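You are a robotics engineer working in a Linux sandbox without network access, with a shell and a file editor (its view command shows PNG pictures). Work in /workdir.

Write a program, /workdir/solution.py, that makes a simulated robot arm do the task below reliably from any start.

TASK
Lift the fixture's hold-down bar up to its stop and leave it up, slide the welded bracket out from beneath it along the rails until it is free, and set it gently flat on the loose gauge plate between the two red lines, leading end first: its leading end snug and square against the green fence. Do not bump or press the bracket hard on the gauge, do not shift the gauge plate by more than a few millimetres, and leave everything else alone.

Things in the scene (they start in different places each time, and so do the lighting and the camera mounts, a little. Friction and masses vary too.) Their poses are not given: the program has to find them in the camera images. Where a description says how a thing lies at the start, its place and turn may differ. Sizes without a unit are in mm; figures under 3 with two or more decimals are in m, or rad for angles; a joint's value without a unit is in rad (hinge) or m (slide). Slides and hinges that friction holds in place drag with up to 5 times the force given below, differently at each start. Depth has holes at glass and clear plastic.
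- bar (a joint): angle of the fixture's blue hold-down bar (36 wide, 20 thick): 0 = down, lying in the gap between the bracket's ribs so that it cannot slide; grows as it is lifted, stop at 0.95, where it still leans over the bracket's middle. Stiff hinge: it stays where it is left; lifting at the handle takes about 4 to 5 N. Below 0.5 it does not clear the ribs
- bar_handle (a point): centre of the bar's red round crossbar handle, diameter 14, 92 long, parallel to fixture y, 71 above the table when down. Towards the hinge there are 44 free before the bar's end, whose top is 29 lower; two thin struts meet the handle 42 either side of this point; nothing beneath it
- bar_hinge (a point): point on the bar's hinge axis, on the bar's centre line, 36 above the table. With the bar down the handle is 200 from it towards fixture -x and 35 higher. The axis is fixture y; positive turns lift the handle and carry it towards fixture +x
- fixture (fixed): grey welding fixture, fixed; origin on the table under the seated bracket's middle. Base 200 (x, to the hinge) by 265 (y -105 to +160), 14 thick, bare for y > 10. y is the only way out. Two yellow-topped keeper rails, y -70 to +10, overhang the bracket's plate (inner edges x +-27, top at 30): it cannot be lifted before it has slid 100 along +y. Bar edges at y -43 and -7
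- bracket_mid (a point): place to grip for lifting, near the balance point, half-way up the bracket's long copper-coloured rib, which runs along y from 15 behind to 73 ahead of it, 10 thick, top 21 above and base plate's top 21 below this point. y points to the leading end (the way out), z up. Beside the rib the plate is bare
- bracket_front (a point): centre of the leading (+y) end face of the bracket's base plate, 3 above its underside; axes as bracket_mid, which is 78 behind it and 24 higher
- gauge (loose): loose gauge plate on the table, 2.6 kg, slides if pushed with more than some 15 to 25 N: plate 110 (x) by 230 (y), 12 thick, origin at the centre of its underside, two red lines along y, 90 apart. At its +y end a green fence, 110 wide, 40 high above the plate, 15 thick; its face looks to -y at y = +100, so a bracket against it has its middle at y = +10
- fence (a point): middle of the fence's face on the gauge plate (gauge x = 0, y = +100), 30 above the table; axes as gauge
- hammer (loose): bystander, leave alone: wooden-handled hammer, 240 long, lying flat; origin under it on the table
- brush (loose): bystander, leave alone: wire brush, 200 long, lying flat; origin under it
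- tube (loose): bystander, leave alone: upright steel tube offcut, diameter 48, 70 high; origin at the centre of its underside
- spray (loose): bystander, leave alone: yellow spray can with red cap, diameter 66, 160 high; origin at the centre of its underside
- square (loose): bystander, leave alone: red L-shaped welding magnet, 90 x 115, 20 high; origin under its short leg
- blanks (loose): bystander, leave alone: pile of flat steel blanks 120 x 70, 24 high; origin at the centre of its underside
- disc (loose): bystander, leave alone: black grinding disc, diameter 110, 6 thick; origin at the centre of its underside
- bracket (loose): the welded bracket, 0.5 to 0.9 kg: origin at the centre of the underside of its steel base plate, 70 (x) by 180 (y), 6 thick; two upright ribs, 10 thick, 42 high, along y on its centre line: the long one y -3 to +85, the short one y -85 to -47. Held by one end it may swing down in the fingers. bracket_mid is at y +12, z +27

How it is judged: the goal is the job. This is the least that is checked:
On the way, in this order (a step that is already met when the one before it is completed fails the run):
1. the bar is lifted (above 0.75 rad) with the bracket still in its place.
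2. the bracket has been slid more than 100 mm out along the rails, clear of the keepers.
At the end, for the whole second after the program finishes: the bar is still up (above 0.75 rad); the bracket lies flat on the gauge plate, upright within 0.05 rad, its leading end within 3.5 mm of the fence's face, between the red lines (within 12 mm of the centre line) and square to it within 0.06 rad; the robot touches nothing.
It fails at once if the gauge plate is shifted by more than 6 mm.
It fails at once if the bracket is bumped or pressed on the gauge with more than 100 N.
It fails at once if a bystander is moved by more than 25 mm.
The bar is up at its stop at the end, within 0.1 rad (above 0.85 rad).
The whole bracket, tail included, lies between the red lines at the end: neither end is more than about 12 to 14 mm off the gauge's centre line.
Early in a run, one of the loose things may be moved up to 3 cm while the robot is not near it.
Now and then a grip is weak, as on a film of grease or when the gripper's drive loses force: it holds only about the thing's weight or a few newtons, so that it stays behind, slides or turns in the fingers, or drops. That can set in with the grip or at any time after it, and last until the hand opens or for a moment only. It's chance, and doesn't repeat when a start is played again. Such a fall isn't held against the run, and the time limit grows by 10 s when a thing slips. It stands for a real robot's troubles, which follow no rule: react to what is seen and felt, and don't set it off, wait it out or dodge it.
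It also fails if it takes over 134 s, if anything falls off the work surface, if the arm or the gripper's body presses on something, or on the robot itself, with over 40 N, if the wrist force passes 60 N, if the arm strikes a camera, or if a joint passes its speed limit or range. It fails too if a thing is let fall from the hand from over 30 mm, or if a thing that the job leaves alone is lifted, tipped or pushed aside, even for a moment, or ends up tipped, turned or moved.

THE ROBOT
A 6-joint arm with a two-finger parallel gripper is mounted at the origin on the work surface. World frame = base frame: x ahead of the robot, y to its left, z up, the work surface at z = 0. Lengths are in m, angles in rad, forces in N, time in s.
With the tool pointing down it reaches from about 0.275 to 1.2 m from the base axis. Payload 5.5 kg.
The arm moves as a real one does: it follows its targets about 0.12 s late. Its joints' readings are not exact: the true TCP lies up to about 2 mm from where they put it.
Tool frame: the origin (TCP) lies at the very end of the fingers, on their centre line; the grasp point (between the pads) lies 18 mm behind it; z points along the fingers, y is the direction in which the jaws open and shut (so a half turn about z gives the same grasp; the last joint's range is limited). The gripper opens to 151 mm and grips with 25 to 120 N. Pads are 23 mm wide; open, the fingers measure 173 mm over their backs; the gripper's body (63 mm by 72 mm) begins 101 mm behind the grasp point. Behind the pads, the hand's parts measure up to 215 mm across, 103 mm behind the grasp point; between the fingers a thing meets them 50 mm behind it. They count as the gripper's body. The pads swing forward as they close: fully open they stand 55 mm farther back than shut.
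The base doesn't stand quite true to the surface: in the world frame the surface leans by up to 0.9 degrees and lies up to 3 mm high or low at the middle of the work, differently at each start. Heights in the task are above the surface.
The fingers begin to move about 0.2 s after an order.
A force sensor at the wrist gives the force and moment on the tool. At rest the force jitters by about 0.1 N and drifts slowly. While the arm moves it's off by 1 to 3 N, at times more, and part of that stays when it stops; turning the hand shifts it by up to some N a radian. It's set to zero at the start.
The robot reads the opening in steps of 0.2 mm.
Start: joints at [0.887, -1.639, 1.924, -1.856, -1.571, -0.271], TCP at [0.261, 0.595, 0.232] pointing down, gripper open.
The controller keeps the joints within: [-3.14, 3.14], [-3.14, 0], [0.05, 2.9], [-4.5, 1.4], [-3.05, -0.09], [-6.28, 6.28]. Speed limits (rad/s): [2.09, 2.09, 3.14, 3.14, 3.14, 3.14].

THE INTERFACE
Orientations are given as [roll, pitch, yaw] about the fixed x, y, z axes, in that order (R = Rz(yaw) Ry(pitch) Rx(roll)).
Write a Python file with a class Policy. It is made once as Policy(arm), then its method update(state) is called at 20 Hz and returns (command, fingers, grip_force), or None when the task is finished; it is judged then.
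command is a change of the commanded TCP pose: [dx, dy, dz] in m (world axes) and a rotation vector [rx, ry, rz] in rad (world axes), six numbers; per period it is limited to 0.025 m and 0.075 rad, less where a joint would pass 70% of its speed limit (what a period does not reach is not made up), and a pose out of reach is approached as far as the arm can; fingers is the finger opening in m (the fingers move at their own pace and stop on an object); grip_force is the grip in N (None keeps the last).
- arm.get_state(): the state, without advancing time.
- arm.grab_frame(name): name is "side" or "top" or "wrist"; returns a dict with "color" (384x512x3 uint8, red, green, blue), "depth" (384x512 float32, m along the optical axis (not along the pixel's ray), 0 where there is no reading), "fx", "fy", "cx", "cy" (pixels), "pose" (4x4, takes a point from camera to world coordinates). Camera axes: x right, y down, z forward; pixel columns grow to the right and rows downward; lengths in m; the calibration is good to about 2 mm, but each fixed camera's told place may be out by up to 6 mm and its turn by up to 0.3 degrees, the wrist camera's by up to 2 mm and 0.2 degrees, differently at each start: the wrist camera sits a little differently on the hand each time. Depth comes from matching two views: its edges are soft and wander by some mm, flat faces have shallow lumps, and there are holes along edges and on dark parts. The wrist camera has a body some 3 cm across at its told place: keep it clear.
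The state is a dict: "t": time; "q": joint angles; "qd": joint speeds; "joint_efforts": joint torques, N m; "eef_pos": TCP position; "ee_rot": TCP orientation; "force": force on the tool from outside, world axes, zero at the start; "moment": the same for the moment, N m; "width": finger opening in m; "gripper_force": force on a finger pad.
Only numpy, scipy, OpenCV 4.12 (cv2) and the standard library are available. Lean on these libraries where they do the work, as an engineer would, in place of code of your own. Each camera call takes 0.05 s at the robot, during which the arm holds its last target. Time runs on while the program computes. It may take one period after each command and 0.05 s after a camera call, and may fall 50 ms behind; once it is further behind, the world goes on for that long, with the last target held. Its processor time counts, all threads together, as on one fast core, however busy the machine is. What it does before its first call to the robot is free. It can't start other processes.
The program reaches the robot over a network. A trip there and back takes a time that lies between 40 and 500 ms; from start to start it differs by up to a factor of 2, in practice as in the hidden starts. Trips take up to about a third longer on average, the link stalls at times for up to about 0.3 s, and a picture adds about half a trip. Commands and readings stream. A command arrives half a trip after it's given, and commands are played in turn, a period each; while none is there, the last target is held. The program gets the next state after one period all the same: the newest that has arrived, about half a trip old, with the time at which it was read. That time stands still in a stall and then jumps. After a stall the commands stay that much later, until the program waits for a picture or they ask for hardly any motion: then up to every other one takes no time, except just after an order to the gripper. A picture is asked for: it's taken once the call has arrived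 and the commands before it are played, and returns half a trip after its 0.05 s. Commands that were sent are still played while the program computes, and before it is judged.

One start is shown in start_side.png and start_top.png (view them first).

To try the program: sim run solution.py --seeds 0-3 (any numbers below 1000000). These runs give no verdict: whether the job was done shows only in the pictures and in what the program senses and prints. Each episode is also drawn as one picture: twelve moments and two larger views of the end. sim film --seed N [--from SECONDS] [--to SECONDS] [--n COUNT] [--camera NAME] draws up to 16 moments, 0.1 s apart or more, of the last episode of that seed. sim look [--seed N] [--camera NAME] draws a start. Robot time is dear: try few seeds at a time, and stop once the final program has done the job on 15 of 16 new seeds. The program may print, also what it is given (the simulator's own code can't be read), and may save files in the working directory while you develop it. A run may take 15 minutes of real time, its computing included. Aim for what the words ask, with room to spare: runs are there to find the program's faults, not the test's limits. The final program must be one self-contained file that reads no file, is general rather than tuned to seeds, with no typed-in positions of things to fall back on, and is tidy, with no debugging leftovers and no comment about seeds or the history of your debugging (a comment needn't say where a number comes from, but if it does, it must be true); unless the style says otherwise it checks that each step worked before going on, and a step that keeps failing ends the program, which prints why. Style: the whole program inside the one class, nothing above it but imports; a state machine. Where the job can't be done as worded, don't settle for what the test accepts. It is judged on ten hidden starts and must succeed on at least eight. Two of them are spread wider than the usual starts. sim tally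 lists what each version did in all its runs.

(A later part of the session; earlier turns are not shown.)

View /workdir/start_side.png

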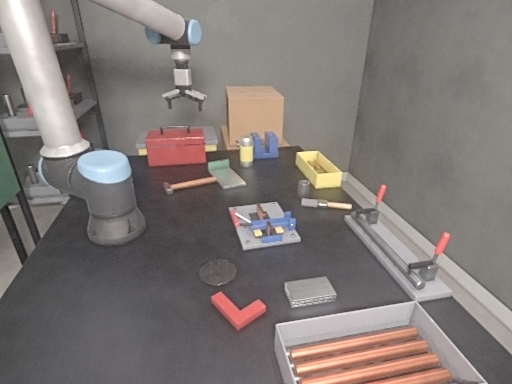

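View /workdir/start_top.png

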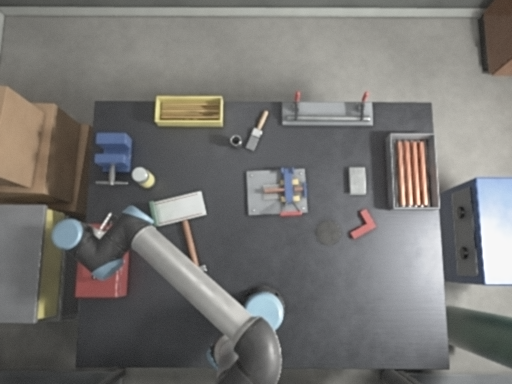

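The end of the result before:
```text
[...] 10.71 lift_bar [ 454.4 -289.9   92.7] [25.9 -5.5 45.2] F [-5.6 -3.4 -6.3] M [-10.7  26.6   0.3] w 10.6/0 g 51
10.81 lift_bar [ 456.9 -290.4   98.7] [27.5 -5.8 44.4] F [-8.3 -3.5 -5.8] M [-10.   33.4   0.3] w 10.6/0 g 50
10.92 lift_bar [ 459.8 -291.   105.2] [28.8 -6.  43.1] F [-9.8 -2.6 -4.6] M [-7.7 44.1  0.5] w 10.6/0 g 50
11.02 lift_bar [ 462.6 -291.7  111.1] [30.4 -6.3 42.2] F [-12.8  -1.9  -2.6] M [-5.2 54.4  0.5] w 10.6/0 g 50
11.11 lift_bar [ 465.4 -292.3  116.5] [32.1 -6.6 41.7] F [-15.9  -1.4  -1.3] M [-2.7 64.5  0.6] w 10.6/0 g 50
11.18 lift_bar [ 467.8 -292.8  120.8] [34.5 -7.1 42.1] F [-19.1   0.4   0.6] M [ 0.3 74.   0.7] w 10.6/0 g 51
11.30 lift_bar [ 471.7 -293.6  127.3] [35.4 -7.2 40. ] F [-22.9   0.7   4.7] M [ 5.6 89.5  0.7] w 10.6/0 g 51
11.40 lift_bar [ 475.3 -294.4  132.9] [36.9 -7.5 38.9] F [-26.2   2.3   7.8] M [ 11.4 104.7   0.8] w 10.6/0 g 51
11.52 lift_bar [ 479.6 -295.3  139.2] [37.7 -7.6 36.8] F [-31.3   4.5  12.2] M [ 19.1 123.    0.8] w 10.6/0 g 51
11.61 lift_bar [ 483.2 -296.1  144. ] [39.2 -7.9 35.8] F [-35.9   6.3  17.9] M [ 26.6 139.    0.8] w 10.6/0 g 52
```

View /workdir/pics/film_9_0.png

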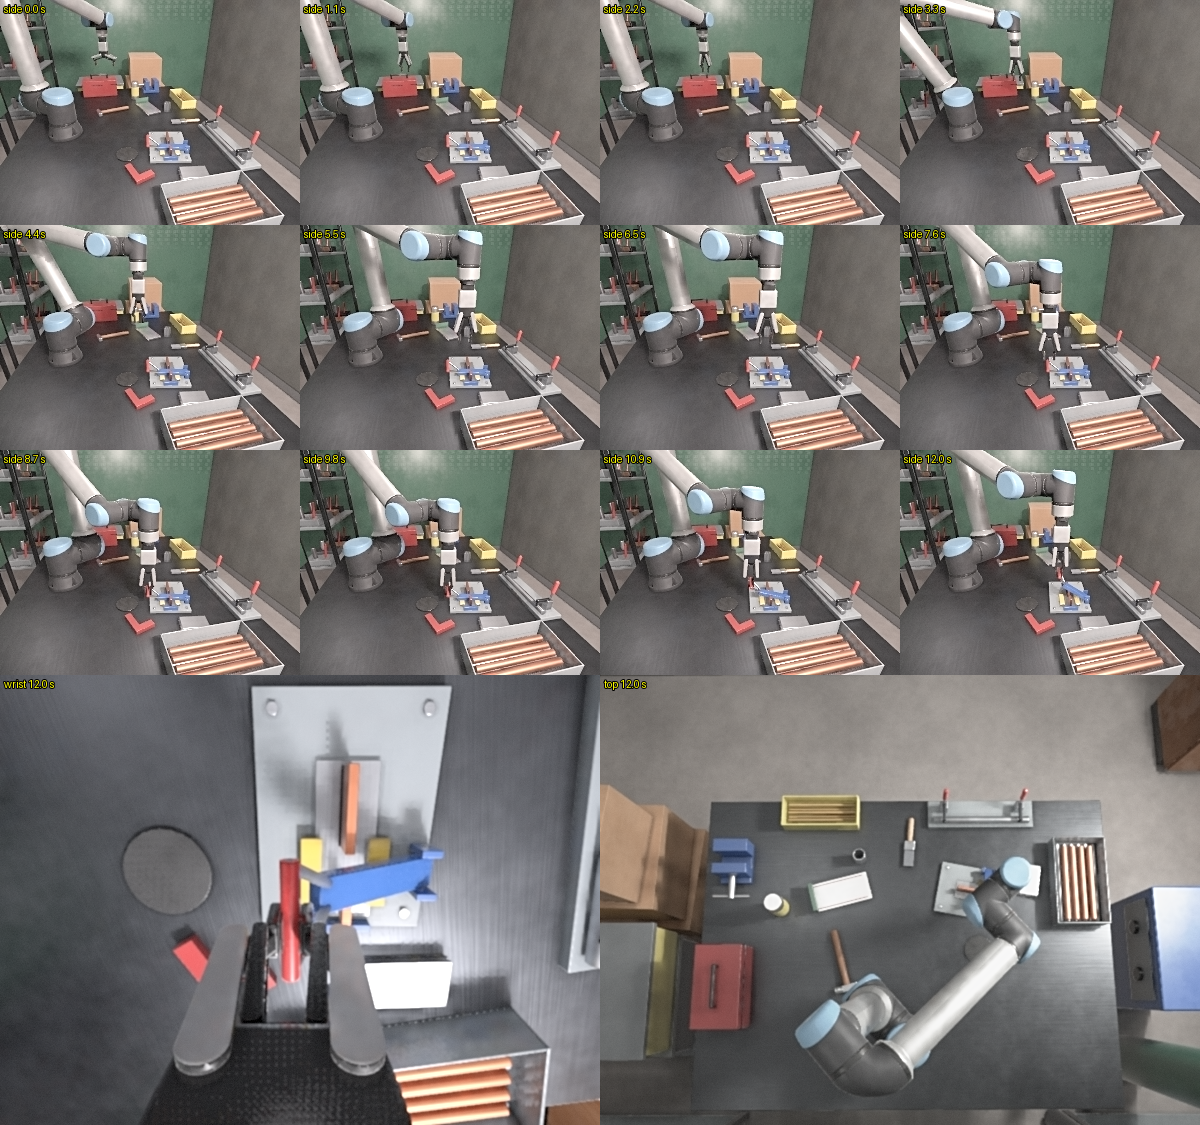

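```bash
cd /workdir; python3 - <<'E'
s=open('solution.py').read()
a=s.index('    def lift_bar(');b=s.index('    def check_bar(')
s=s[:a]+'''    def lift_bar(self):
        """Swing the handle along its arc, giving way across it, then feel for the stop."""
        start, end = self.bar_angle, max(self.bar_angle, self.BAR_STOP - .02)
        give = np.zeros(3)
        for share in self.profile((end - start) * self.HANDLE_REACH, .055):
            self.bar_angle = start + share * (end - start)
            onward = self.handle_tangent(self.state["eef_pos"])
            load = self.load()
            give += self.COMPLIANCE * (load - onward * (load @ onward))
            # The round handle rolls down the pads as the bar turns.
            rolled = self.HANDLE_RADIUS * (self.bar_angle - start)
            yield self.step(self.shifted(self.handle_grip(self.bar_angle), give + (0, 0, rolled)))
            if not self.holding(2 * self.HANDLE_RADIUS):
                return self.retry("check_bar", "the handle slipped out of the fingers")
            if np.linalg.norm(load) > 42:
                return self.retry("check_bar", "the bar resists")
        yield from self.settle()
        yield from self.feel(self.handle_tangent(self.target[:3, 3]), .009, 12., .0012)
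        return "check_bar"

'''+s[b:]
s=s.replace('''    def handle_grip(self''','''    def handle_tangent(self, tcp):
        """The way the handle moves when held with the TCP at the given point."""
        x, _, z = self.local(self.fixture, tcp) + (0, 0, self.PAD_DEPTH) - self.HINGE
        return self.fixture[:3, :3] @ [z, 0, -x] / np.hypot(x, z)

    def handle_grip(self''')
s=s.replace("PAD_DEPTH = .018","PAD_DEPTH = .021\n    COMPLIANCE = 1.2e-6             # m of giving way per N and period")
s=s.replace('return abs(self.state["width"] - thickness) < .004','return .4 * thickness < self.state["width"] < thickness + .004')
open('solution.py','w').write(s)
E
bash go.sh 0; python3 tr.py 178053 9 130 4
```

```text
seed 0: ran (75.28 s, 2.01 s of it while the program computed)
  peaks (forces smoothed over 0.04 s; joint_speed as a share of its limit): {'wrist_N': 26.36, 'joint_speed': 0.41}
  printed:
    ID 178053
        search 0.869 -10 0.5682 -0.2825
    0.6 -> find_fixture
        table [0.6101] [0.] [ 0.557  -0.2838 -0.0021] -0.196
        bar 0.0248 588
    6.0 -> grip_handle
    9.1 -> lift_bar
    30.6 -> check_bar
        bar 0.948 939
    33.8 -> find_bracket
          cand [0.4881 1.     0.    ] [0. 0. 0.] [ 0.5586 -0.282   0.0123]
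    36.1 -> slide_out
    42.5 -> find_bracket
          cand [0.7292 1.     1.    ] [0. 0. 0.] [ 0.5812 -0.1697  0.0129]
    44.4 -> pick
        search 0.8314 12 0.5752 0.2661
    48.7 -> carry
          cand [0.4464 0.6667 0.2917] [0. 0. 0.] [ 0.5804 -0.1684  0.0268]
        held [-0.0069 -0.001   0.0141] [ 0.0021 -0.0006  0.0006]
        highest 0.1665
    54.3 -> align
          cand [0.4286 0.6667 0.2917] [0.003 0.    0.   ] [0.5819 0.2398 0.2081]
        held [-0.0073 -0.0007  0.0143] [0.0019 0.0014 0.0059]
        table [0.1548 1.    ] [0. 0.] [0.5662 0.2575 0.0027] 0.2581
          cand [0.4435 0.6667 0.2917] [0. 0. 0.] [0.5658 0.2575 0.0249]
        held [-0.007  -0.0011  0.0141] [ 0.002  -0.0003  0.0016]
        table [0.1637 1.    ] [0. 0.] [0.5665 0.2581 0.0027] 0.2589
    62.1 -> seat
    70.8 -> let_go
    72.0 -> find_bracket
          cand [0.7262 1.     1.    ] [0. 0. 0.] [0.5646 0.2685 0.0145]
        table [0.2827 1.    ] [0. 0.] [0.5656 0.2579 0.0025] 0.2503
    73.6 -> done
    Done: the bar is up and the bracket is seated against the fence.
seed 0 drawn, picture: /workdir/pics/film_11_0.png
1 run
9.03 grip_handle [ 444.1 -287.2   53.6] [-0.2  0.  -0.1] F [1.  0.6 0.9] M [ 1.9 -5.  -0. ] w 11.1/0 g 52
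9.22 lift_bar [ 444.1 -287.2   53.6] [ 0.2 -0.   1.5] F [0.9 0.5 0.8] M [ 1.9 -4.8  0. ] w 11.1/0 g 52
9.43 lift_bar [ 444.1 -287.2   53.6] [ 1.  -0.2  5.6] F [1.  0.7 0.9] M [ 1.8 -5.1  0.1] w 11.1/0 g 52
9.63 lift_bar [ 444.1 -287.2   53.6] [ 2.5 -0.6 11.8] F [1.  0.8 0.7] M [ 2.  -5.2  0.1] w 11.1/0 g 52
9.81 lift_bar [ 444.1 -287.2   53.7] [ 4.7 -1.1 19.8] F [ 3.3 -2.5 -6.5] M [ -9.7 -14.6  -0. ] w 11.1/0 g 51
10.03 lift_bar [ 444.5 -287.2   56.1] [ 7.3 -1.8 26.7] F [ 3.4 -1.6 -7.5] M [ -8.6 -13.2   0.1] w 11.1/0 g 51
10.22 lift_bar [ 445.4 -287.4   60.3] [10.2 -2.4 32.5] F [ 2.3 -2.1 -7.5] M [-8.6 -9.5  0.1] w 11.1/0 g 50
10.43 lift_bar [ 446.8 -287.7   66.4] [13.1 -3.  36.4] F [ 3.2 -3.5 -9.2] M [-13.1  -7.8   0.2] w 11.1/0 g 50
10.61 lift_bar [ 448.8 -288.2   73.8] [15.9 -3.6 38.9] F [  2.5  -4.5 -10.1] M [-13.7  -4.9   0.2] w 10.8/0 g 50
10.82 lift_bar [ 452.1 -288.9   84. ] [18.  -4.  38.3] F [  1.9  -4.8 -10.2] M [-14.2  -3.4   0.4] w 10.8/0 g 50
11.03 lift_bar [ 456.1 -289.8   94.3] [19.8 -4.4 37.1] F [ 1.2 -4.6 -9.8] M [-14.3   0.3   0.4] w 10.8/0 g 50
11.20 lift_bar [ 459.7 -290.5  102.7] [22.5 -4.9 37.8] F [ -0.4  -3.4 -10.3] M [-14.5   3.1   0.5] w 10.8/0 g 50
11.42 lift_bar [ 464.9 -291.7  113.2] [23.9 -5.2 35.8] F [ -1.   -4.7 -10.5] M [-14.1   7.    0.6] w 10.8/0 g 50
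11.62 lift_bar [ 470.4 -292.8  123.1] [25.5 -5.5 34.2] F [-2.5 -4.  -8.5] M [-13.2  11.3   0.6] w 10.6/0 g 50
11.82 lift_bar [ 476.2 -294.1  132.2] [27.2 -5.8 32.9] F [-4.5 -3.3 -7.6] M [-11.   18.2   0.7] w 10.6/0 g 50
12.03 lift_bar [ 482.4 -295.4  141.1] [28.9 -6.2 31.4] F [-4.9 -3.  -7.6] M [-8.9 23.3  0.7] w 10.6/0 g 50
12.22 lift_bar [ 488.7 -296.7  149.3] [30.7 -6.5 30.3] F [-7.1 -1.9 -4.9] M [-5.5 30.9  0.7] w 10.6/0 g 50
12.35 lift_bar [ 493.4 -297.7  154.8] [34.2 -7.2 31. ] F [-7.8 -0.5 -4.4] M [-3.  35.5  0.8] w 10.6/0 g 50
12.63 lift_bar [ 503.9 -299.9  165.9] [31.2 -6.5 25.2] F [-11.1   1.   -0.6] M [ 2.8 43.9  0.7] w 10.6/0 g 50
12.82 lift_bar [ 511.1 -301.4  172.7] [30.5 -6.4 22.5] F [-11.9   1.3   0.9] M [ 6.2 47.3  0.7] w 10.6/0 g 50
13.01 lift_bar [ 519.  -303.   179.4] [27.5 -5.7 18.8] F [-11.6   1.6   3.2] M [ 9.9 49.8  0.7] w 10.6/0 g 50
13.23 lift_bar [ 528.1 -304.9  186.4] [21.4 -4.5 13.5] F [-12.    3.3   4.2] M [13.1 51.9  0.7] w 10.6/0 g 50
13.42 lift_bar [ 534.9 -306.3  191.2] [15.4 -3.2  9.2] F [-12.1   4.    5. ] M [14.4 51.1  0.5] w 10.6/0 g 50
13.63 lift_bar [ 541.7 -307.6  195.5] [ 8.6 -1.9  4.9] F [-11.9   3.8   5.9] M [14.9 49.4  0.6] w 10.6/0 g 50
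13.82 lift_bar [ 546.1 -308.5  198.2] [ 4.2 -1.   2.3] F [-12.5   3.6   5.7] M [15.2 50.3  0.4] w 10.6/0 g 50
14.03 lift_bar [ 548.7 -309.1  199.7] [ 1.6 -0.4  0.8] F [-11.1   3.    4.3] M [12.4 45.7  0.3] w 10.4/0 g 50
14.18 lift_bar [ 549.3 -309.2  200. ] [ 1.  -0.3  0.5] F [-10.9   3.    4.1] M [11.8 46.2  0.5] w 10.4/0 g 50
14.43 lift_bar [ 549.3 -309.2  200. ] [ 1.  -0.3  0.4] F [-11.    2.9   3.8] M [11.6 46.1  0.6] w 10.4/0 g 50
14.58 lift_bar [ 549.3 -309.2  200. ] [ 1.  -0.3  0.4] F [-10.9   3.1   3.8] M [11.7 46.2  0.5] w 10.4/0 g 50
14.82 lift_bar [ 549.3 -309.2  200. ] [ 1.  -0.3  0.4] F [-11.    2.8   3.9] M [11.7 46.2  0.5] w 10.4/0 g 50
15.03 lift_bar [ 549.3 -309.2  200. ] [ 1.  -0.3  0.4] F [-11.1   2.8   4. ] M [11.7 46.2  0.5] w 10.4/0 g 50
15.23 lift_bar [ 549.3 -309.2  200. ] [ 1.  -0.3  0.4] F [-10.9   2.5   3.9] M [11.7 46.1  0.5] w 10.4/0 g 50
15.43 lift_bar [ 549.3 -309.2  200. ] [ 1.  -0.3  0.4] F [-11.1   3.    4. ] M [11.6 46.1  0.4] w 10.4/0 g 50
15.58 lift_bar [ 549.3 -309.2  200. ] [ 1.2 -0.4  0.6] F [-11.    2.9   3.9] M [11.5 46.1  0.5] w 10.4/0 g 50
15.82 lift_bar [ 549.3 -309.2  200. ] [ 1.8 -0.5  0.8] F [-11.1   2.8   4.1] M [11.6 46.1  0.4] w 10.4/0 g 50
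16.00 lift_bar [ 549.3 -309.2  200. ] [ 2.  -0.5  0.9] F [-10.8   2.9   4. ] M [11.7 46.1  0.4] w 10.4/0 g 50
16.22 lift_bar [ 549.3 -309.2  200. ] [ 2.  -0.5  0.9] F [-11.1   2.9   4.1] M [11.7 46.4  0.4] w 10.4/0 g 50
16.40 lift_bar [ 549.8 -309.3  200.3] [ 2.  -0.5  0.9] F [-11.4   2.9   4.6] M [12.7 46.3  0.4] w 10.4/0 g 50
16.61 lift_bar [ 550.3 -309.4  200.5] [ 2.  -0.5  0.9] F [-11.2   3.3   4.7] M [13.3 47.5  0.5] w 10.4/0 g 50
16.82 lift_bar [ 550.4 -309.4  200.6] [ 2.1 -0.5  0.9] F [-11.3   3.2   5. ] M [13.3 47.8  0.4] w 10.4/0 g 50
17.00 lift_bar [ 550.5 -309.4  200.6] [ 2.1 -0.5  0.9] F [-11.5   3.3   5.2] M [13.3 48.1  0.5] w 10.4/0 g 50
17.23 lift_bar [ 551.2 -309.6  201. ] [ 1.9 -0.5  0.8] F [-11.6   3.3   5.9] M [14.3 48.3  0.5] w 10.4/0 g 50
17.35 lift_bar [ 551.4 -309.6  201.1] [ 2.1 -0.5  0.9] F [-11.5   3.6   5.6] M [14.6 48.7  0.4] w 10.4/0 g 50
17.62 lift_bar [ 551.5 -309.6  201.2] [ 2.1 -0.5  0.9] F [-11.6   3.5   5.7] M [14.4 49.   0.5] w 10.4/0 g 50
17.83 lift_bar [ 551.9 -309.7  201.4] [ 2.1 -0.5  0.8] F [-11.8   3.9   6.1] M [15.2 48.6  0.6] w 10.4/0 g 50
18.02 lift_bar [ 552.3 -309.8  201.6] [ 2.1 -0.5  0.8] F [-12.1   3.9   6.3] M [15.5 49.4  0.5] w 10.4/0 g 50
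18.16 lift_bar [ 552.5 -309.8  201.7] [ 2.1 -0.5  0.8] F [-11.9   3.8   6.6] M [15.8 49.9  0.5] w 10.4/0 g 50
18.41 lift_bar [ 552.8 -309.9  201.8] [ 2.1 -0.5  0.8] F [-11.9   3.8   6.8] M [15.9 50.2  0.5] w 10.4/0 g 50
18.58 lift_bar [ 553.1 -310.   202. ] [ 2.1 -0.5  0.8] F [-11.9   4.    7.2] M [16.2 49.7  0.5] w 10.4/0 g 50
18.83 lift_bar [ 553.6 -310.1  202.3] [ 2.1 -0.5  0.8] F [-12.1   4.3   7.3] M [16.6 50.4  0.5] w 10.4/0 g 50
19.02 lift_bar [ 553.7 -310.1  202.3] [ 2.1 -0.5  0.8] F [-13.5   4.1   7. ] M [17.2 56.3  0.5] w 10.4/0 g 50
19.22 lift_bar [ 553.8 -310.1  202.4] [ 2.1 -0.5  0.8] F [-15.4   4.6   7.6] M [18.1 63.2  0.5] w 10.4/0 g 50
19.39 lift_bar [ 553.9 -310.1  202.4] [ 2.1 -0.5  0.8] F [-18.4   4.9   7.7] M [19.3 74.8  0.8] w 10.4/0 g 50
19.62 lift_bar [ 554.  -310.1  202.5] [ 2.1 -0.5  0.8] F [-20.9   5.2   8.2] M [20.6 84.6  0.8] w 10.4/0 g 50
19.80 lift_bar [ 554.  -310.1  202.5] [ 2.1 -0.5  0.8] F [-21.4   5.5   8.4] M [20.7 85.9  0.8] w 10.4/0 g 51
20.02 lift_bar [ 554.1 -310.1  202.5] [ 2.1 -0.5  0.8] F [-22.3   5.4   8.3] M [21.1 89.5  0.8] w 10.4/0 g 51
20.23 lift_bar [ 554.1 -310.1  202.5] [ 2.1 -0.5  0.8] F [-23.4   5.4   8.5] M [21.7 94.   0.8] w 10.4/0 g 51
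20.43 lift_bar [ 554.1 -310.1  202.5] [ 2.1 -0.5  0.8] F [-23.7   5.3   8.3] M [21.6 94.9  0.8] w 10.4/0 g 51
20.59 lift_bar [ 554.1 -310.1  202.5] [ 2.1 -0.5  0.8] F [-23.5   5.4   8.6] M [21.7 95.3  1. ] w 10.4/0 g 51
20.83 lift_bar [ 554.1 -310.1  202.5] [ 2.1 -0.6  0.8] F [-24.2   5.4   8.9] M [21.9 96.4  0.8] w 10.4/0 g 51
21.02 lift_bar [ 554.2 -310.1  202.5] [ 2.1 -0.5  0.8] F [-24.4   5.7   8.9] M [22.  96.4  0.9] w 10.4/0 g 51
21.18 lift_bar [ 554.2 -310.1  202.5] [ 2.1 -0.6  0.8] F [-24.4   5.6   8.8] M [22.1 96.5  0.8] w 10.4/0 g 51
21.43 lift_bar [ 554.2 -310.1  202.5] [ 2.1 -0.6  0.8] F [-24.2   5.7   8.7] M [22.1 96.6  0.9] w 10.4/0 g 51
21.62 lift_bar [ 554.2 -310.1  202.5] [ 2.1 -0.5  0.8] F [-24.6   5.7   8.8] M [22.2 97.8  0.9] w 10.4/0 g 51
21.82 lift_bar [ 554.2 -310.1  202.5] [ 2.1 -0.6  0.8] F [-24.5   5.6   8.8] M [22.3 98.1  0.9] w 10.4/0 g 51
22.03 lift_bar [ 554.2 -310.1  202.5] [ 2.1 -0.6  0.8] F [-24.5   5.7   9. ] M [22.4 98.1  1. ] w 10.4/0 g 51
22.15 lift_bar [ 554.2 -310.1  202.5] [ 2.1 -0.6  0.8] F [-24.9   5.8   8.7] M [22.3 98.1  1. ] w 10.4/0 g 51
22.43 lift_bar [ 554.2 -310.1  202.5] [ 2.1 -0.5  0.8] F [-24.5   5.8   9. ] M [22.3 98.3  0.8] w 10.4/0 g 51
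22.58 lift_bar [ 554.2 -310.1  202.5] [ 2.1 -0.6  0.8] F [-24.6   5.8   8.8] M [22.4 98.3  0.9] w 10.4/0 g 51
22.83 lift_bar [ 554.2 -310.1  202.5] [ 2.1 -0.6  0.8] F [-24.6   5.8   9.1] M [22.3 98.3  0.9] w 10.4/0 g 51
22.99 lift_bar [ 554.2 -310.1  202.5] [ 2.1 -0.6  0.8] F [-24.7   5.8   8.8] M [22.4 98.3  0.9] w 10.4/0 g 51
23.23 lift_bar [ 554.2 -310.1  202.5] [ 2.1 -0.6  0.8] F [-24.9   5.9   8.8] M [22.3 98.4  0.9] w 10.4/0 g 51
23.42 lift_bar [ 554.2 -310.1  202.5] [ 2.1 -0.6  0.8] F [-24.9   5.8   8.8] M [22.4 98.5  0.9] w 10.4/0 g 51
23.63 lift_bar [ 554.2 -310.1  202.5] [ 2.1 -0.6  0.8] F [-24.7   5.5   8.9] M [22.4 98.5  0.8] w 10.4/0 g 51
23.79 lift_bar [ 554.2 -310.1  202.5] [ 2.1 -0.6  0.8] F [-24.9   5.7   8.9] M [22.3 98.6  0.9] w 10.4/0 g 51
24.01 lift_bar [ 554.2 -310.1  202.5] [ 2.1 -0.6  0.8] F [-25.    5.6   9.1] M [22.4 98.5  0.9] w 10.4/0 g 51
24.06 lift_bar [ 554.2 -310.1  202.5] [ 2.1 -0.5  0.8] F [-24.8   5.6   8.8] M [22.3 98.5  0.8] w 10.4/0 g 51
24.43 lift_bar [ 554.2 -310.1  202.5] [ 2.1 -0.5  0.8] F [-24.7   5.7   8.8] M [22.3 98.5  1. ] w 10.4/0 g 51
24.62 lift_bar [ 554.2 -310.1  202.5] [ 2.1 -0.6  0.8] F [-24.8   5.9   8.8] M [22.5 98.5  0.9] w 10.4/0 g 51
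24.83 lift_bar [ 554.2 -310.1  202.5] [ 2.1 -0.6  0.8] F [-24.9   5.8   8.9] M [22.3 98.5  0.8] w 10.4/0 g 51
24.99 lift_bar [ 554.2 -310.1  202.5] [ 2.1 -0.6  0.8] F [-24.9   5.6   8.8] M [22.3 98.4  0.9] w 10.4/0 g 51
25.18 lift_bar [ 554.2 -310.1  202.5] [ 2.1 -0.6  0.8] F [-24.8   5.6   8.9] M [22.3 98.5  1. ] w 10.4/0 g 51
25.43 lift_bar [ 554.2 -310.1  202.5] [ 2.1 -0.6  0.8] F [-24.8   5.7   8.6] M [22.3 98.5  1. ] w 10.4/0 g 51
25.60 lift_bar [ 554.2 -310.1  202.5] [ 2.1 -0.6  0.8] F [-24.8   5.5   8.9] M [22.3 98.5  1. ] w 10.4/0 g 51
25.81 lift_bar [ 554.2 -310.1  202.5] [ 2.1 -0.5  0.8] F [-24.7   5.7   8.9] M [22.2 98.6  0.9] w 10.4/0 g 51
26.02 lift_bar [ 554.2 -310.1  202.5] [ 2.1 -0.6  0.8] F [-24.7   5.7   8.8] M [22.3 98.5  0.9] w 10.4/0 g 51
26.23 lift_bar [ 554.2 -310.1  202.5] [ 2.1 -0.5  0.8] F [-24.7   5.8   8.9] M [22.3 98.5  0.9] w 10.4/0 g 51
26.43 lift_bar [ 554.2 -310.1  202.5] [ 2.1 -0.6  0.8] F [-24.8   5.6   8.6] M [22.2 98.6  0.8] w 10.4/0 g 51
26.62 lift_bar [ 554.2 -310.1  202.5] [ 2.1 -0.6  0.8] F [-24.7   5.7   8.7] M [22.3 98.6  1. ] w 10.4/0 g 51
26.83 lift_bar [ 554.2 -310.1  202.5] [ 2.1 -0.6  0.8] F [-24.7   5.7   9. ] M [22.4 98.5  0.9] w 10.4/0 g 51
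26.92 lift_bar [ 554.2 -310.1  202.5] [ 2.1 -0.5  0.8] F [-24.7   5.7   8.8] M [22.3 98.6  0.8] w 10.4/0 g 51
27.23 lift_bar [ 554.2 -310.1  202.5] [ 2.1 -0.6  0.8] F [-24.9   5.7   8.7] M [22.4 98.6  1. ] w 10.4/0 g 51
27.43 lift_bar [ 554.2 -310.1  202.5] [ 2.1 -0.6  0.8] F [-24.7   5.8   8.8] M [22.4 98.5  0.9] w 10.4/0 g 51
27.62 lift_bar [ 554.2 -310.1  202.5] [ 2.1 -0.6  0.8] F [-24.8   5.8   8.8] M [22.3 98.6  0.9] w 10.4/0 g 51
27.80 lift_bar [ 554.2 -310.1  202.5] [ 2.1 -0.5  0.8] F [-24.7   5.7   8.9] M [22.3 98.7  0.8] w 10.4/0 g 51
28.00 lift_bar [ 554.2 -310.1  202.5] [ 2.1 -0.6  0.8] F [-24.8   5.7   8.9] M [22.4 98.6  1. ] w 10.4/0 g 51
28.20 lift_bar [ 554.2 -310.1  202.5] [ 2.1 -0.6  0.8] F [-24.8   5.7   8.6] M [22.3 98.5  0.9] w 10.4/0 g 51
28.38 lift_bar [ 554.2 -310.1  202.5] [ 2.1 -0.6  0.8] F [-24.6   5.5   9. ] M [22.3 98.7  1. ] w 10.4/0 g 51
28.42 lift_bar [ 554.2 -310.1  202.5] [ 2.1 -0.6  0.8] F [-25.    5.8   9.1] M [22.4 98.6  0.9] w 10.4/0 g 51
28.82 lift_bar [ 554.2 -310.1  202.5] [ 2.1 -0.6  0.8] F [-25.1   5.7   8.8] M [22.3 98.5  0.8] w 10.4/0 g 51
28.99 lift_bar [ 554.2 -310.1  202.5] [ 2.1 -0.6  0.8] F [-24.7   5.6   8.9] M [22.2 98.6  0.9] w 10.4/0 g 51
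29.19 lift_bar [ 554.2 -310.1  202.5] [ 2.1 -0.6  0.8] F [-24.9   5.5   8.9] M [22.3 98.7  0.9] w 10.4/0 g 51
29.42 lift_bar [ 554.2 -310.1  202.5] [ 2.1 -0.6  0.8] F [-24.6   5.7   9. ] M [22.4 98.7  1. ] w 10.4/0 g 51
29.62 lift_bar [ 554.2 -310.1  202.5] [ 2.1 -0.6  0.8] F [-24.7   5.8   8.8] M [22.3 98.6  1. ] w 10.4/0 g 51
29.81 lift_bar [ 554.2 -310.1  202.5] [ 2.1 -0.6  0.8] F [-24.7   5.8   9. ] M [22.3 98.6  0.9] w 10.4/0 g 51
30.02 lift_bar [ 554.2 -310.1  202.5] [ 2.1 -0.6  0.8] F [-24.8   5.9   9. ] M [22.4 98.6  0.9] w 10.4/0 g 51
30.15 lift_bar [ 554.2 -310.1  202.5] [ 2.1 -0.6  0.8] F [-24.9   5.5   8.9] M [22.3 98.5  1. ] w 10.4/0 g 51
30.41 lift_bar [ 554.2 -310.1  202.5] [ 2.1 -0.6  0.8] F [-24.8   5.6   8.8] M [22.4 98.6  1. ] w 10.4/0 g 51
30.62 check_bar [ 554.2 -310.1  202.5] [ 2.1 -0.6  0.8] F [-24.9   5.8   9.1] M [22.3 98.5  0.9] w 10.4/38 g 51
30.83 check_bar [ 554.2 -310.1  202.5] [ 2.1 -0.6  0.8] F [-24.6   5.7   8.8] M [22.3 98.6  0.9] w 10.4/38 g 51
31.03 check_bar [ 554.2 -310.1  202.5] [ 2.1 -0.6  0.8] F [-25.    5.6   8.9] M [22.4 98.5  1. ] w 10.4/38 g 51
31.23 check_bar [ 554.2 -310.1  202.5] [ 2.1 -0.6  0.8] F [-24.5   6.    8.9] M [22.4 98.5  0.9] w 10.4/38 g 51
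31.39 check_bar [ 555.3 -310.3  202.7] [ 1.  -0.4  0.6] F [-0.9  0.1  0.4] M [-0.2 -0.4 -0.2] w 19.4/38 g 0
31.57 check_bar [ 556.3 -310.7  203.4] [-4.8 -9.3 24.9] F [-0.8 -0.1  0. ] M [-0.1  0.   0. ] w 38.0/38 g 0
31.82 check_bar [ 556.3 -310.7  203.4] [ -9.7 -18.6  49.9] F [-0.5  0.2  0.1] M [-0.1  0.1  0.1] w 38.0/38 g 0
31.99 check_bar [ 556.3 -310.7  203.4] [ -9.7 -18.6  49.9] F [-0.5  0.   0. ] M [-0.2  0.  -0.1] w 38.0/38 g 0
33.04 check_bar [ 546.6 -329.3  253.3] [1.7 7.6 0. ] F [-0.6  0.1  0.1] M [-0.1  0.1 -0.1] w 38.0/38 g 0
33.25 check_bar [ 546.6 -329.3  253.3] [ 9.1 40.8  0.1] F [-0.6  0.3  0.3] M [-0.1  0.2  0. ] w 38.0/38 g 0
33.43 check_bar [ 546.6 -329.3  253.3] [17.2 77.   0.1] F [-0.5  0.1  0.4] M [-0.1  0.  -0. ] w 38.0/38 g 0
33.62 check_bar [ 546.7 -329.   253.3] [ 25.  112.2   0.2] F [-0.6 -0.4 -0. ] M [-1.4  0.4 -0. ] w 38.0/38 g 0
33.84 find_bracket [ 551.  -309.5  253.3] [ 23.8 107.2  -1.9] F [ 0.8 -0.9  0.4] M [-1.5  0.5 -0.1] w 38.0/38 g 0
34.05 find_bracket [ 559.  -273.8  253.4] [ 15.7  71.7 -27.8] F [-0.2 -0.3  0.5] M [-0.5  0.1  0. ] w 38.0/38 g 0
< truncated lines 162-176 >
... [-0.1  0.1  0. ] w 38.0/0 g 0
38.18 slide_out [ 572.4 -212.4   25.5] [ 0.1 -0.  -0. ] F [-0.6  0.1  0. ] M [-0.2  0.1 -0.1] w 35.4/0 g 0
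38.33 slide_out [ 572.5 -212.4   25.4] [ 0. -0.  0.] F [-0.4  0.1  0.1] M [-0.2  0.  -0.1] w 13.0/0 g 0
38.58 slide_out [ 572.7 -212.6   25.7] [-0.2  0.2 -0.3] F [-0.7  0.4  3.9] M [ 1.3  1.5 -0.4] w 8.6/0 g 42
38.76 slide_out [ 572.7 -212.6   25.7] [ 0.1  1.8 -0.2] F [-0.7  0.2  4. ] M [ 1.4  1.5 -0.5] w 8.6/0 g 42
38.98 slide_out [ 572.7 -212.6   25.7] [ 1.3  7.7 -0.2] F [-0.9  0.4  3.7] M [ 1.3  1.4 -0.3] w 8.6/0 g 42
39.17 slide_out [ 572.7 -212.6   25.7] [ 3.1 16.7 -0.1] F [-1.   0.5  3.8] M [ 1.3  1.5 -0.4] w 8.6/0 g 42
39.38 slide_out [ 572.8 -212.4   25.7] [ 5.2 27.5 -0.1] F [-1.2 -2.1  2.3] M [-8.   2.  -0.2] w 8.6/0 g 42
39.57 slide_out [ 573.3 -209.8   25.7] [ 6.9 36.  -0. ] F [-1.3 -2.1  2.1] M [-8.1  2.   0.1] w 8.6/0 g 42
39.78 slide_out [ 574.8 -202.4   25.7] [ 7.6 39.7 -0. ] F [-1.5 -2.8  2.2] M [-8.  2. -0.] w 8.6/0 g 42
39.98 slide_out [ 576.7 -192.6   25.8] [ 7.9 41.1 -0. ] F [-1.3 -1.8  2.2] M [-8.   1.9  0. ] w 8.6/0 g 42
40.14 slide_out [ 578.5 -183.9   25.9] [ 8.3 43.6 -0. ] F [-1.1 -2.4  2.7] M [-7.8  2.1  0.1] w 8.6/0 g 42
40.38 slide_out [ 581.1 -170.9   26. ] [ 8.  41.8 -0. ] F [-1.4 -2.   3.2] M [-8.   2.1  0.1] w 8.6/0 g 42
40.52 slide_out [ 582.8 -162.5   26.1] [ 8.5 44.5 -0. ] F [-0.7 -2.5  3.7] M [-8.2  2.1  0. ] w 8.6/0 g 42
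40.74 slide_out [ 585.2 -150.4   26.2] [ 8.  42.  -0.1] F [-0.9 -2.6  3.8] M [-8.3  2.2  0.1] w 8.6/0 g 42
40.98 slide_out [ 587.9 -136.9   26.3] [ 6.6 35.3 -0.1] F [-1.2 -3.   3.3] M [-8.5  2.1  0.1] w 8.6/0 g 42
41.15 slide_out [ 589.6 -128.1   26.3] [ 5.4 29.3 -0.2] F [-1.6 -2.3  4.2] M [-9.   2.2  0.1] w 8.6/0 g 42
41.38 slide_out [ 592.  -116.3   26.4] [ 3.  17.5 -0.3] F [-0.5 -2.4  4. ] M [-8.6  2.1  0. ] w 8.6/38 g 42
41.52 slide_out [ 593.3 -110.    26.5] [ 1.7 11.1 -0.3] F [-1.1 -2.2  4.1] M [-8.4  2.1  0.1] w 8.6/38 g 42
41.70 slide_out [ 594.6 -103.3   26.5] [ 0.4  4.5 -0.4] F [-0.7 -2.4  4.2] M [-8.4  2.3  0.2] w 8.6/38 g 42
41.96 slide_out [595.4 -99.4  26.6] [-0.3  0.6 -0.4] F [-1.  -2.6  4.5] M [-8.7  2.2  0. ] w 8.6/38 g 42
42.17 slide_out [595.  -98.9  26.2] [-0.   0.  10.6] F [-0.4 -0.   0.1] M [-0.1  0.1  0. ] w 29.6/38 g 0
42.38 slide_out [595.  -98.8  26.2] [-0.  -0.  39.4] F [-0.6 -0.   0. ] M [-0.2  0.2 -0.1] w 38.0/38 g 0
42.57 find_bracket [595.  -98.8  26.2] [-1.7 -8.6 52.2] F [-0.6 -0.1 -0.2] M [-0.1  0.  -0.1] w 38.0/38 g 0
42.74 find_bracket [595.  -98.8  26.3] [ -7.8 -40.8  60.2] F [-0.3 -0.3 -1. ] M [-0.3 -0.   0. ] w 38.0/38 g 0
42.93 find_bracket [594.8 -98.7  42. ] [-14.  -73.9  52.8] F [-0.9  0.8 -0.9] M [-0.2  0.   0. ] w 38.0/38 g 0
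43.17 find_bracket [595.3 -99.8  72.9] [-17.5 -88.9  25.9] F [0.5 2.1 1.4] M [ 2.  -0.6 -0. ] w 38.0/38 g 0
43.33 find_bracket [ 592.3 -113.7   79.7] [-14.5 -75.   19.1] F [-0.4  0.8  1.2] M [ 1.3 -0.   0. ] w 38.0/38 g 0
46.13 pick [ 577.8 -188.7   98.8] [ 1.1  5.6 -4.8] F [-0.5  0.1  0.1] M [-0.2  0.1 -0. ] w 38.0/38 g 0
46.37 pick [ 577.8 -188.7   98.8] [  4.2  20.8 -18. ] F [-0.4  0.1  0. ] M [-0.2  0.1  0.1] w 38.0/38 g 0
46.54 pick [ 577.8 -188.7   98.8] [  5.4  26.4 -25.9] F [-0.7  0.3 -0.1] M [-0.2  0.1  0.1] w 38.0/38 g 0
46.74 pick [ 578.  -188.2   98.5] [  5.1  26.1 -38.6] F [-1.2 -0.4  0.7] M [-1.   0.2  0. ] w 38.0/38 g 0
46.97 pick [ 580.2 -177.4   89.1] [  2.8  15.4 -43.5] F [-0.6  0.6 -0. ] M [-0.8  0.1  0. ] w 38.0/38 g 0
47.17 pick [ 582.6 -164.2   77.3] [  0.3   2.2 -45.6] F [-0.4  0.8 -0.5] M [ 1.5 -0.1  0. ] w 38.0/38 g 0
47.38 pick [ 583.1 -162.3   68.4] [ -0.3   0.4 -42.4] F [-0.2  0.9  0.5] M [-0.   0.1  0. ] w 38.0/0 g 0
47.59 pick [ 583.  -162.1   55.4] [ -0.1   0.2 -29.5] F [-0.9 -0.3  0.5] M [ 0.   0.4 -0. ] w 38.0/0 g 0
47.79 pick [ 583.  -162.1   42.5] [ -0.2   0.1 -16.6] F [-0.2  0.4 -0.1] M [-0.2  0.  -0. ] w 38.0/0 g 0
47.99 pick [ 582.8 -161.9   29.8] [ 0.1 -0.  -3.8] F [ 0.2  0.6 -0.3] M [-0.2  0.   0. ] w 38.0/0 g 0
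48.17 pick [ 582.7 -161.9   26.1] [ 0.1 -0.1 -0.1] F [-0.4  0.  -0.2] M [-0.1  0.2 -0. ] w 38.0/0 g 0
48.38 pick [ 583.  -162.    26.1] [-0.1  0.  -0.1] F [-7.2  5.3 16.4] M [19.6 29.5  0.1] w 8.6/0 g 40
48.58 pick [ 583.1 -162.1   26.2] [-0.3  0.1 -0.3] F [0.  0.5 3.2] M [ 0.9 -1.7 -0.1] w 8.6/0 g 42
48.77 carry [ 583.1 -162.1   26.2] [-0.3  0.1  5.1] F [-0.3  0.3  3. ] M [ 1.  -1.7 -0.2] w 8.6/0 g 42
48.94 carry [ 583.1 -162.1   26.2] [-0.3  0.1 13.5] F [-0.2  0.3  3. ] M [ 1.  -1.7 -0.1] w 8.6/0 g 42
49.17 carry [ 583.1 -162.1   26.2] [-0.3  0.1 14.7] F [-0.1  0.6  3.1] M [ 0.9 -1.6 -0.1] w 8.6/0 g 42
49.38 carry [ 582.2 -161.6   26.8] [ 0.6 -0.4 15.3] F [-1.   0.4 -9.4] M [ 1.4  0.9 -0.1] w 8.4/0 g 40
50.56 carry [ 582.1 -161.5   40.2] [ 0.9 -0.7 17.1] F [-0.5  0.2 -8.7] M [ 0.1 -0.2 -0. ] w 8.4/0 g 40
50.73 carry [ 582.1 -161.5   40.2] [ 1.1 -1.1 43.6] F [-0.8  0.1 -8.6] M [-0.  -0.2 -0. ] w 8.4/0 g 40
50.96 carry [ 582.1 -161.5   40.2] [ 1.4 -1.6 72.2] F [-0.6  0.1 -8.6] M [-0.2 -0.7  0. ] w 8.4/0 g 40
51.13 carry [ 582.  -161.4   44.2] [ 1.8 -2.  96.8] F [-0.9  0.3 -8.2] M [0.3 0.3 0. ] w 8.4/0 g 40
51.37 carry [ 582.1 -161.7   60.1] [  2.   -2.2 109.5] F [ 0.3 -0.4 -9.4] M [ 0.1 -0.3  0. ] w 8.4/0 g 40
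51.52 carry [ 582.5 -162.1   80.9] [  1.9  -2.2 116.4] F [-0.5 -0.  -8.9] M [ 0.1 -0.3  0. ] w 8.4/0 g 40
51.73 carry [ 583.  -162.6  110.6] [  1.7  -2.  105.6] F [-1.4  0.3 -8.6] M [ 0.2 -0.3 -0. ] w 8.4/0 g 40
51.96 carry [ 583.3 -163.1  142.7] [ 1.3  1.8 77. ] F [ -1.6  -0.2 -10. ] M [ 0.1 -0.2 -0. ] w 8.4/0 g 40
52.08 carry [ 583.5 -163.4  160.6] [ 1.  21.  59.3] F [-1.1  0.7 -9.1] M [ 0.1 -0.1 -0.1] w 8.4/0 g 40
52.34 carry [ 584.  -164.   196.2] [ 0.2 54.2 23.8] F [-0.9  0.3 -7.6] M [ 0.1 -0.1  0.2] w 8.4/0 g 40
52.56 carry [ 584.2 -164.4  215.6] [-0.4 94.9  4.8] F [-0.2 -0.6 -7.3] M [ 0.1 -0.2 -0.1] w 8.4/0 g 40
52.75 carry [ 584.1 -159.7  218.8] [ -0.6 132.4   1.8] F [-0.5 -0.2 -9.1] M [-2.5 -0.2  0.1] w 8.4/0 g 40
52.97 carry [ 583.9 -137.8  218.9] [ -0.8 152.6   1.9] F [-1.1 -1.2 -8.2] M [-2.  -0.3  0. ] w 8.4/0 g 40
53.15 carry [ 583.7 -107.3  219.2] [ -0.9 164.3   2. ] F [-1.1 -0.1 -8. ] M [-1.1 -0.1  0.1] w 8.4/0 g 40
53.33 carry [583.4 -72.3 219.4] [ -1.  171.4   2.1] F [-1.5  0.5 -8.2] M [-0.1 -0.1  0. ] w 8.4/0 g 40
53.55 carry [583.  -25.1 219.8] [ -0.9 166.3   2. ] F [-0.4 -1.1 -9.4] M [ 0.  -0.1  0. ] w 8.4/0 g 40
53.77 carry [582.6  20.5 220.1] [ -0.9 162.1   2. ] F [-1.2  0.5 -8.8] M [-0.  0.  0.] w 8.4/0 g 40
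53.91 carry [582.3  50.3 220.3] [ -0.9 167.4   2. ] F [-0.7  0.7 -8.7] M [ 0.   0.1 -0. ] w 8.4/0 g 40
54.13 carry [581.9  97.6 220.6] [ -0.7 142.8   1.8] F [-1.2 -1.9 -8.8] M [0.1 0.1 0. ] w 8.4/0 g 40
54.34 align [581.5 141.5 220.9] [ -0.4 105.6   1.6] F [-1.2  0.4 -8.9] M [ 0.1  0.2 -0.1] w 8.4/0 g 40
54.56 align [581.1 185.7 221.2] [ 0.  61.3  1.3] F [-1.2  0.1 -9.6] M [1.3 0.1 0.1] w 8.4/0 g 40
55.71 align [580.5 246.9 221.6] [0.6 0.1 0.1] F [-1.6 -0.2 -8.7] M [0.2 0.2 0. ] w 8.4/0 g 40
55.91 align [580.5 246.9 221.6] [ 0.4  0.4 -2.6] F [-1.5 -0.1 -8.6] M [0.2 0.1 0.1] w 8.4/0 g 40
56.07 align [580.5 246.9 221.6] [-0.   0.9 -7.3] F [-1.7 -0.2 -8.7] M [0.1 0.1 0. ] w 8.4/0 g 40
56.31 align [580.5 247.  221.4] [ -0.6   1.4 -13.4] F [-1.2 -0.2 -8.9] M [-0.   0.1  0.1] w 8.4/0 g 40
56.52 align [580.3 247.2 219.3] [ -1.1   2.  -19. ] F [-1.3 -0.4 -8.3] M [ 0.1  0.1 -0.1] w 8.4/0 g 40
56.68 align [580.1 247.4 217.1] [ -1.6   2.6 -25.5] F [-1.1  0.2 -8.8] M [ 0.2  0.  -0. ] w 8.4/0 g 40
56.89 align [579.8 247.8 213.1] [ -2.1   3.1 -30.8] F [-1.9  0.1 -8.3] M [0.1 0.3 0.1] w 8.4/0 g 40
57.12 align [579.1 248.5 205.8] [ -2.3   3.3 -33.1] F [-2.2  0.3 -8.9] M [ 0.1  0.2 -0.1] w 8.4/0 g 40
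57.31 align [578.4 249.2 198.3] [ -2.4   3.5 -35.2] F [-1.5 -1.3 -8. ] M [ 0.1  0.2 -0. ] w 8.4/0 g 40
57.52 align [577.6 250.1 189.1] [ -2.5   3.6 -35.6] F [-1.1 -0.4 -7.9] M [0.2 0.2 0.1] w 8.4/0 g 40
57.67 align [577.  250.8 181.7] [ -2.6   3.8 -37.7] F [-2.7 -0.4 -8.9] M [ 0.2  0.3 -0. ] w 8.4/0 g 40
57.92 align [575.9 251.9 169.8] [ -2.4   3.6 -35.4] F [-1.9  0.1 -8.3] M [0.3 0.3 0. ] w 8.4/0 g 40
58.11 align [575.1 252.7 161. ] [ -2.5   3.6 -36.2] F [-1.3 -0.1 -8.4] M [ 0.1  0.3 -0. ] w 8.4/0 g 40
58.24 align [574.6 253.3 154.6] [ -2.8   3.9 -39.4] F [-1.7  0.1 -8. ] M [0.2 0.2 0. ] w 8.4/0 g 40
58.49 align [573.5 254.5 142.7] [ -2.5   3.7 -37. ] F [-2.  -0.2 -8.3] M [0.2 0.4 0.1] w 8.4/0 g 40
58.73 align [572.5 255.6 131.5] [ -2.4   3.6 -35.4] F [-2.3  0.1 -8.5] M [ 0.2  0.4 -0. ] w 8.4/0 g 40
58.92 align [571.7 256.5 121.9] [ -2.4   3.6 -35.4] F [-1.2  0.5 -8.4] M [ 0.2  0.4 -0. ] w 8.4/0 g 40
59.11 align [570.9 257.3 113.2] [ -2.4   3.6 -36.2] F [-2.  -0.2 -8.4] M [0.1 0.3 0.1] w 8.4/0 g 40
59.28 align [570.2 258.1 104.8] [ -2.5   3.7 -37.1] F [-1.7  0.4 -8.5] M [ 0.3  0.3 -0. ] w 8.4/0 g 40
59.52 align [569.2 259.2  93.2] [ -2.2   3.4 -34. ] F [-1.9 -0.8 -8.6] M [0.2 0.4 0. ] w 8.4/0 g 40
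59.72 align [568.4 260.1  84.1] [ -2.1   3.3 -32.2] F [-1.   0.3 -8.6] M [0.1 0.4 0. ] w 8.4/0 g 40
59.91 align [567.6 261.   75. ] [ -1.8   3.  -29. ] F [-1.2 -0.1 -8.7] M [0.2 0.4 0.1] w 8.4/0 g 40
60.12 align [566.7 261.9  65.5] [ -1.3   2.5 -23.7] F [-1.6 -0.6 -9.2] M [0.2 0.5 0.1] w 8.4/0 g 40
60.29 align [566.1 262.6  58.1] [ -0.9   2.  -18.7] F [-1.7  0.6 -8.5] M [0.4 0.6 0.2] w 8.4/0 g 40
60.45 align [565.5 263.1  52.3] [ -0.4   1.5 -13.2] F [-2.1  0.2 -8.2] M [0.2 0.5 0. ] w 8.4/0 g 40
60.68 align [564.9 263.8  45.2] [ 0.3  0.8 -6.1] F [-1.4 -0.3 -8.8] M [0.1 0.5 0.2] w 8.4/0 g 40
61.87 align [564.3 264.5  38.3] [ 0.3  3.7 -3.1] F [-1.7 -0.2 -8.5] M [ 0.2  0.4 -0. ] w 8.4/0 g 40
62.05 align [564.3 264.5  38.3] [-0.3  7.4 -7. ] F [-1.5 -0.2 -8.4] M [0.1 0.4 0.1] w 8.4/0 g 40
62.27 seat [564.3 264.5  38.4] [-0.3  7.4 -7. ] F [-1.7 -0.1 -8.4] M [0.1 0.4 0.1] w 8.4/0 g 40
62.45 seat [564.2 266.   36.7] [-0.1  5.8 -5.4] F [-1.1  0.3 -8. ] M [-0.2  0.4 -0. ] w 8.4/0 g 40
62.58 seat [563.7 268.6  33.9] [ 0.3  3.2 -2.6] F [-1.6 -0.3 -8.6] M [ 0.2  0.4 -0. ] w 8.4/0 g 40
62.84 seat [563.2 271.6  30.7] [0.9 0.2 0.7] F [-1.6 -0.1 -8.8] M [0.3 0.3 0. ] w 8.4/0 g 40
63.02 seat [563.2 271.7  30.6] [0.8 0.1 0.7] F [-1.7 -0.1 -8.6] M [ 0.2  0.4 -0. ] w 8.4/0 g 40
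63.24 seat [563.2 271.7  30.6] [0.8 0.1 0.7] F [-1.8 -0.1 -8.6] M [ 0.2  0.3 -0. ] w 8.4/0 g 40
63.46 seat [563.2 271.7  30.6] [0.8 0.1 0.7] F [-1.6  0.1 -8.5] M [ 0.2  0.4 -0. ] w 8.4/0 g 40
63.65 seat [563.2 271.7  30.6] [0.8 0.1 0.7] F [-1.6 -0.1 -8.7] M [0.2 0.3 0.1] w 8.4/0 g 40
63.79 seat [563.2 271.7  30.6] [0.8 0.1 0.7] F [-1.7 -0.  -8.6] M [0.3 0.3 0.1] w 8.4/0 g 40
64.01 seat [563.2 271.7  30.6] [0.8 0.1 0.7] F [-1.7  0.1 -8.7] M [ 0.4  0.4 -0. ] w 8.4/0 g 40
64.21 seat [563.2 271.7  30.6] [0.8 0.2 0.7] F [-1.9 -0.  -8.7] M [ 0.2  0.3 -0. ] w 8.4/0 g 40
64.38 seat [563.2 271.7  30.6] [0.7 0.7 0.7] F [-1.9 -0.2 -8.5] M [ 0.2  0.5 -0. ] w 8.4/0 g 40
64.67 seat [563.2 271.7  30.6] [0.6 1.1 0.7] F [-1.8 -0.  -8.6] M [0.3 0.4 0.1] w 8.4/0 g 40
64.86 seat [563.2 271.7  30.6] [0.6 1.1 0.7] F [-1.6 -0.3 -8.5] M [0.1 0.4 0.1] w 8.4/0 g 40
65.01 seat [563.2 271.9  30.6] [0.6 1.1 0.7] F [-1.9 -0.2 -8.6] M [0.3 0.2 0. ] w 8.4/0 g 40
65.25 seat [563.  272.5  30.6] [0.6 1.  0.7] F [-1.6 -0.3 -8.6] M [0.4 0.3 0.1] w 8.4/0 g 40
65.44 seat [563.  272.7  30.6] [0.6 1.1 0.7] F [-1.7 -0.1 -8.8] M [ 0.4  0.4 -0. ] w 8.4/0 g 40
65.57 seat [563.  272.7  30.6] [0.6 1.1 0.7] F [-1.8 -0.1 -8.3] M [0.2 0.4 0. ] w 8.4/0 g 40
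65.86 seat [562.9 273.1  30.6] [0.6 1.1 0.7] F [-1.6 -0.1 -8.5] M [0.2 0.5 0.1] w 8.4/0 g 40
66.05 seat [562.8 273.4  30.6] [0.6 1.1 0.7] F [-1.4 -0.4 -8.9] M [-0.   0.2 -0. ] w 8.4/0 g 40
66.26 seat [562.7 273.6  30.6] [0.6 1.1 0.7] F [-1.7 -0.3 -8.7] M [ 0.3  0.3 -0. ] w 8.4/0 g 40
66.43 seat [562.7 273.7  30.6] [0.6 1.1 0.7] F [-1.6 -0.3 -8.6] M [ 0.1  0.4 -0. ] w 8.4/0 g 40
66.66 seat [562.6 274.2  30.7] [0.6 1.1 0.7] F [-1.5 -0.2 -8.4] M [ 0.3  0.3 -0. ] w 8.4/0 g 40
66.86 seat [562.5 274.5  30.6] [0.6 1.1 0.7] F [-1.5 -0.1 -8.8] M [0.2 0.3 0. ] w 8.4/0 g 40
67.06 seat [562.4 274.6  30.7] [0.6 1.1 0.7] F [-1.4 -0.2 -8.9] M [0.1 0.3 0. ] w 8.4/0 g 40
67.27 seat [562.4 274.9  30.7] [0.6 1.1 0.7] F [-1.6 -0.3 -8.6] M [0.1 0.3 0.1] w 8.4/0 g 40
67.45 seat [562.3 275.2  30.7] [0.6 1.1 0.7] F [-1.3 -2.  -8.1] M [-7.3 -0.8 -0.5] w 8.4/0 g 40
67.67 seat [562.3 275.3  30.7] [0.6 1.1 0.7] F [-1.  -3.  -8.2] M [-11.2  -1.4  -0.5] w 8.4/0 g 40
67.79 seat [562.3 275.3  30.7] [0.6 1.  0.5] F [-0.9 -3.5 -8.1] M [-13.4  -1.7  -0.7] w 8.4/0 g 40
68.07 seat [562.2 275.6  30.7] [ 0.7  0.7 -0. ] F [-1.2 -4.6 -8.1] M [-17.2  -1.9  -0.8] w 8.4/0 g 40
68.26 seat [562.1 275.8  30.7] [ 0.7  0.6 -0.3] F [-1.2 -4.7 -8.1] M [-17.7  -1.7  -0.7] w 8.4/0 g 40
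68.42 seat [562.1 275.8  30.7] [ 0.7  0.5 -0.3] F [-1.  -4.5 -8. ] M [-17.7  -1.7  -0.8] w 8.4/0 g 40
68.67 seat [562.2 275.8  30.3] [ 0.6  0.5 -0.2] F [-0.7 -4.7 -7.6] M [-17.1  -3.6  -1.1] w 8.4/0 g 40
68.78 seat [562.2 275.8  30. ] [ 0.6  0.5 -0.3] F [-0.6 -4.7 -7.9] M [-16.8  -3.8  -1.1] w 8.4/0 g 40
69.01 seat [562.2 275.8  29.7] [ 0.6  0.5 -0.3] F [-0.7 -4.6 -7.8] M [-16.7  -3.8  -1.1] w 8.4/0 g 40
69.25 seat [562.2 275.8  29.7] [ 0.6  0.5 -0.3] F [-0.9 -4.4 -8. ] M [-17.   -3.7  -1. ] w 8.4/0 g 40
69.45 seat [562.2 275.8  29.3] [ 0.6  0.5 -0.3] F [-0.4 -4.4 -7.8] M [-16.6  -4.1  -1.2] w 8.4/0 g 40
69.66 seat [562.2 275.8  28.9] [ 0.6  0.5 -0.3] F [-0.6 -4.3 -7.9] M [-16.6  -4.1  -1.1] w 8.4/0 g 40
69.84 seat [562.2 275.8  28.8] [ 0.6  0.5 -0.3] F [-0.5 -4.4 -8. ] M [-16.6  -4.   -1.1] w 8.4/0 g 40
70.05 seat [562.3 275.8  28.6] [ 0.6  0.5 -0.3] F [-0.4 -4.3 -7.8] M [-16.7  -4.   -1.1] w 8.4/0 g 40
70.25 seat [562.3 275.8  28.3] [ 0.6  0.5 -0.3] F [-1.  -4.9 -6.7] M [-17.   -2.4  -0.8] w 8.4/0 g 40
70.44 seat [562.3 275.8  28. ] [ 0.5  0.5 -0.3] F [-1.4 -5.3 -4.9] M [-18.3   0.1  -0.4] w 8.4/0 g 40
70.64 seat [562.4 275.8  28. ] [ 0.5  0.5 -0.3] F [-2.1 -5.5 -3.4] M [-19.2   2.2  -0.3] w 8.4/0 g 41
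70.85 let_go [562.6 275.9  28. ] [ 0.2  0.5 -0.3] F [-2.7 -5.6 -0.2] M [-19.    4.7  -0.4] w 8.4/38 g 41
70.99 let_go [562.8 275.9  27.9] [ 0.   0.4 -0.2] F [-3.6 -5.3  3.7] M [-18.8   7.2  -0.5] w 8.4/38 g 42
71.26 let_go [563.  276.   27.9] [-0.2  0.4 -0.2] F [-3.8 -5.7  5.5] M [-18.8   8.5  -0.5] w 8.4/38 g 42
71.42 let_go [563.  276.   27.9] [-0.2  0.4 -0.2] F [-3.7 -5.5  5.8] M [-18.8   8.7  -0.5] w 8.4/38 g 42
71.66 let_go [562.8 276.3  27.7] [ 0. -0.  4.] F [-1.8 -0.1  0.1] M [-0.2  0.6 -0.1] w 29.4/38 g 0
71.83 let_go [562.8 276.3  27.7] [ 0.1 -0.1 32.2] F [-1.8 -0.2  0.1] M [-0.1  0.5 -0.1] w 38.0/38 g 0
72.04 find_bracket [562.8 276.3  27.7] [ 0.6 -2.3 52. ] F [-1.7 -0.2  0.2] M [-0.1  0.6 -0.1] w 38.0/38 g 0
72.24 find_bracket [562.8 276.3  27.7] [  4.  -17.4  66.1] F [-1.7 -0.1  0.2] M [-0.1  0.5  0.1] w 38.0/38 g 0
72.45 find_bracket [562.6 276.2  41.3] [  6.4 -26.7  61.3] F [-1.9 -0.7 -0.8] M [-0.2  0.3  0. ] w 38.0/38 g 0
72.62 find_bracket [563.1 276.2  64.6] [  5.9 -26.8  38. ] F [-2.8 -0.3  0.9] M [-0.2  0.7 -0. ] w 38.0/38 g 0
```

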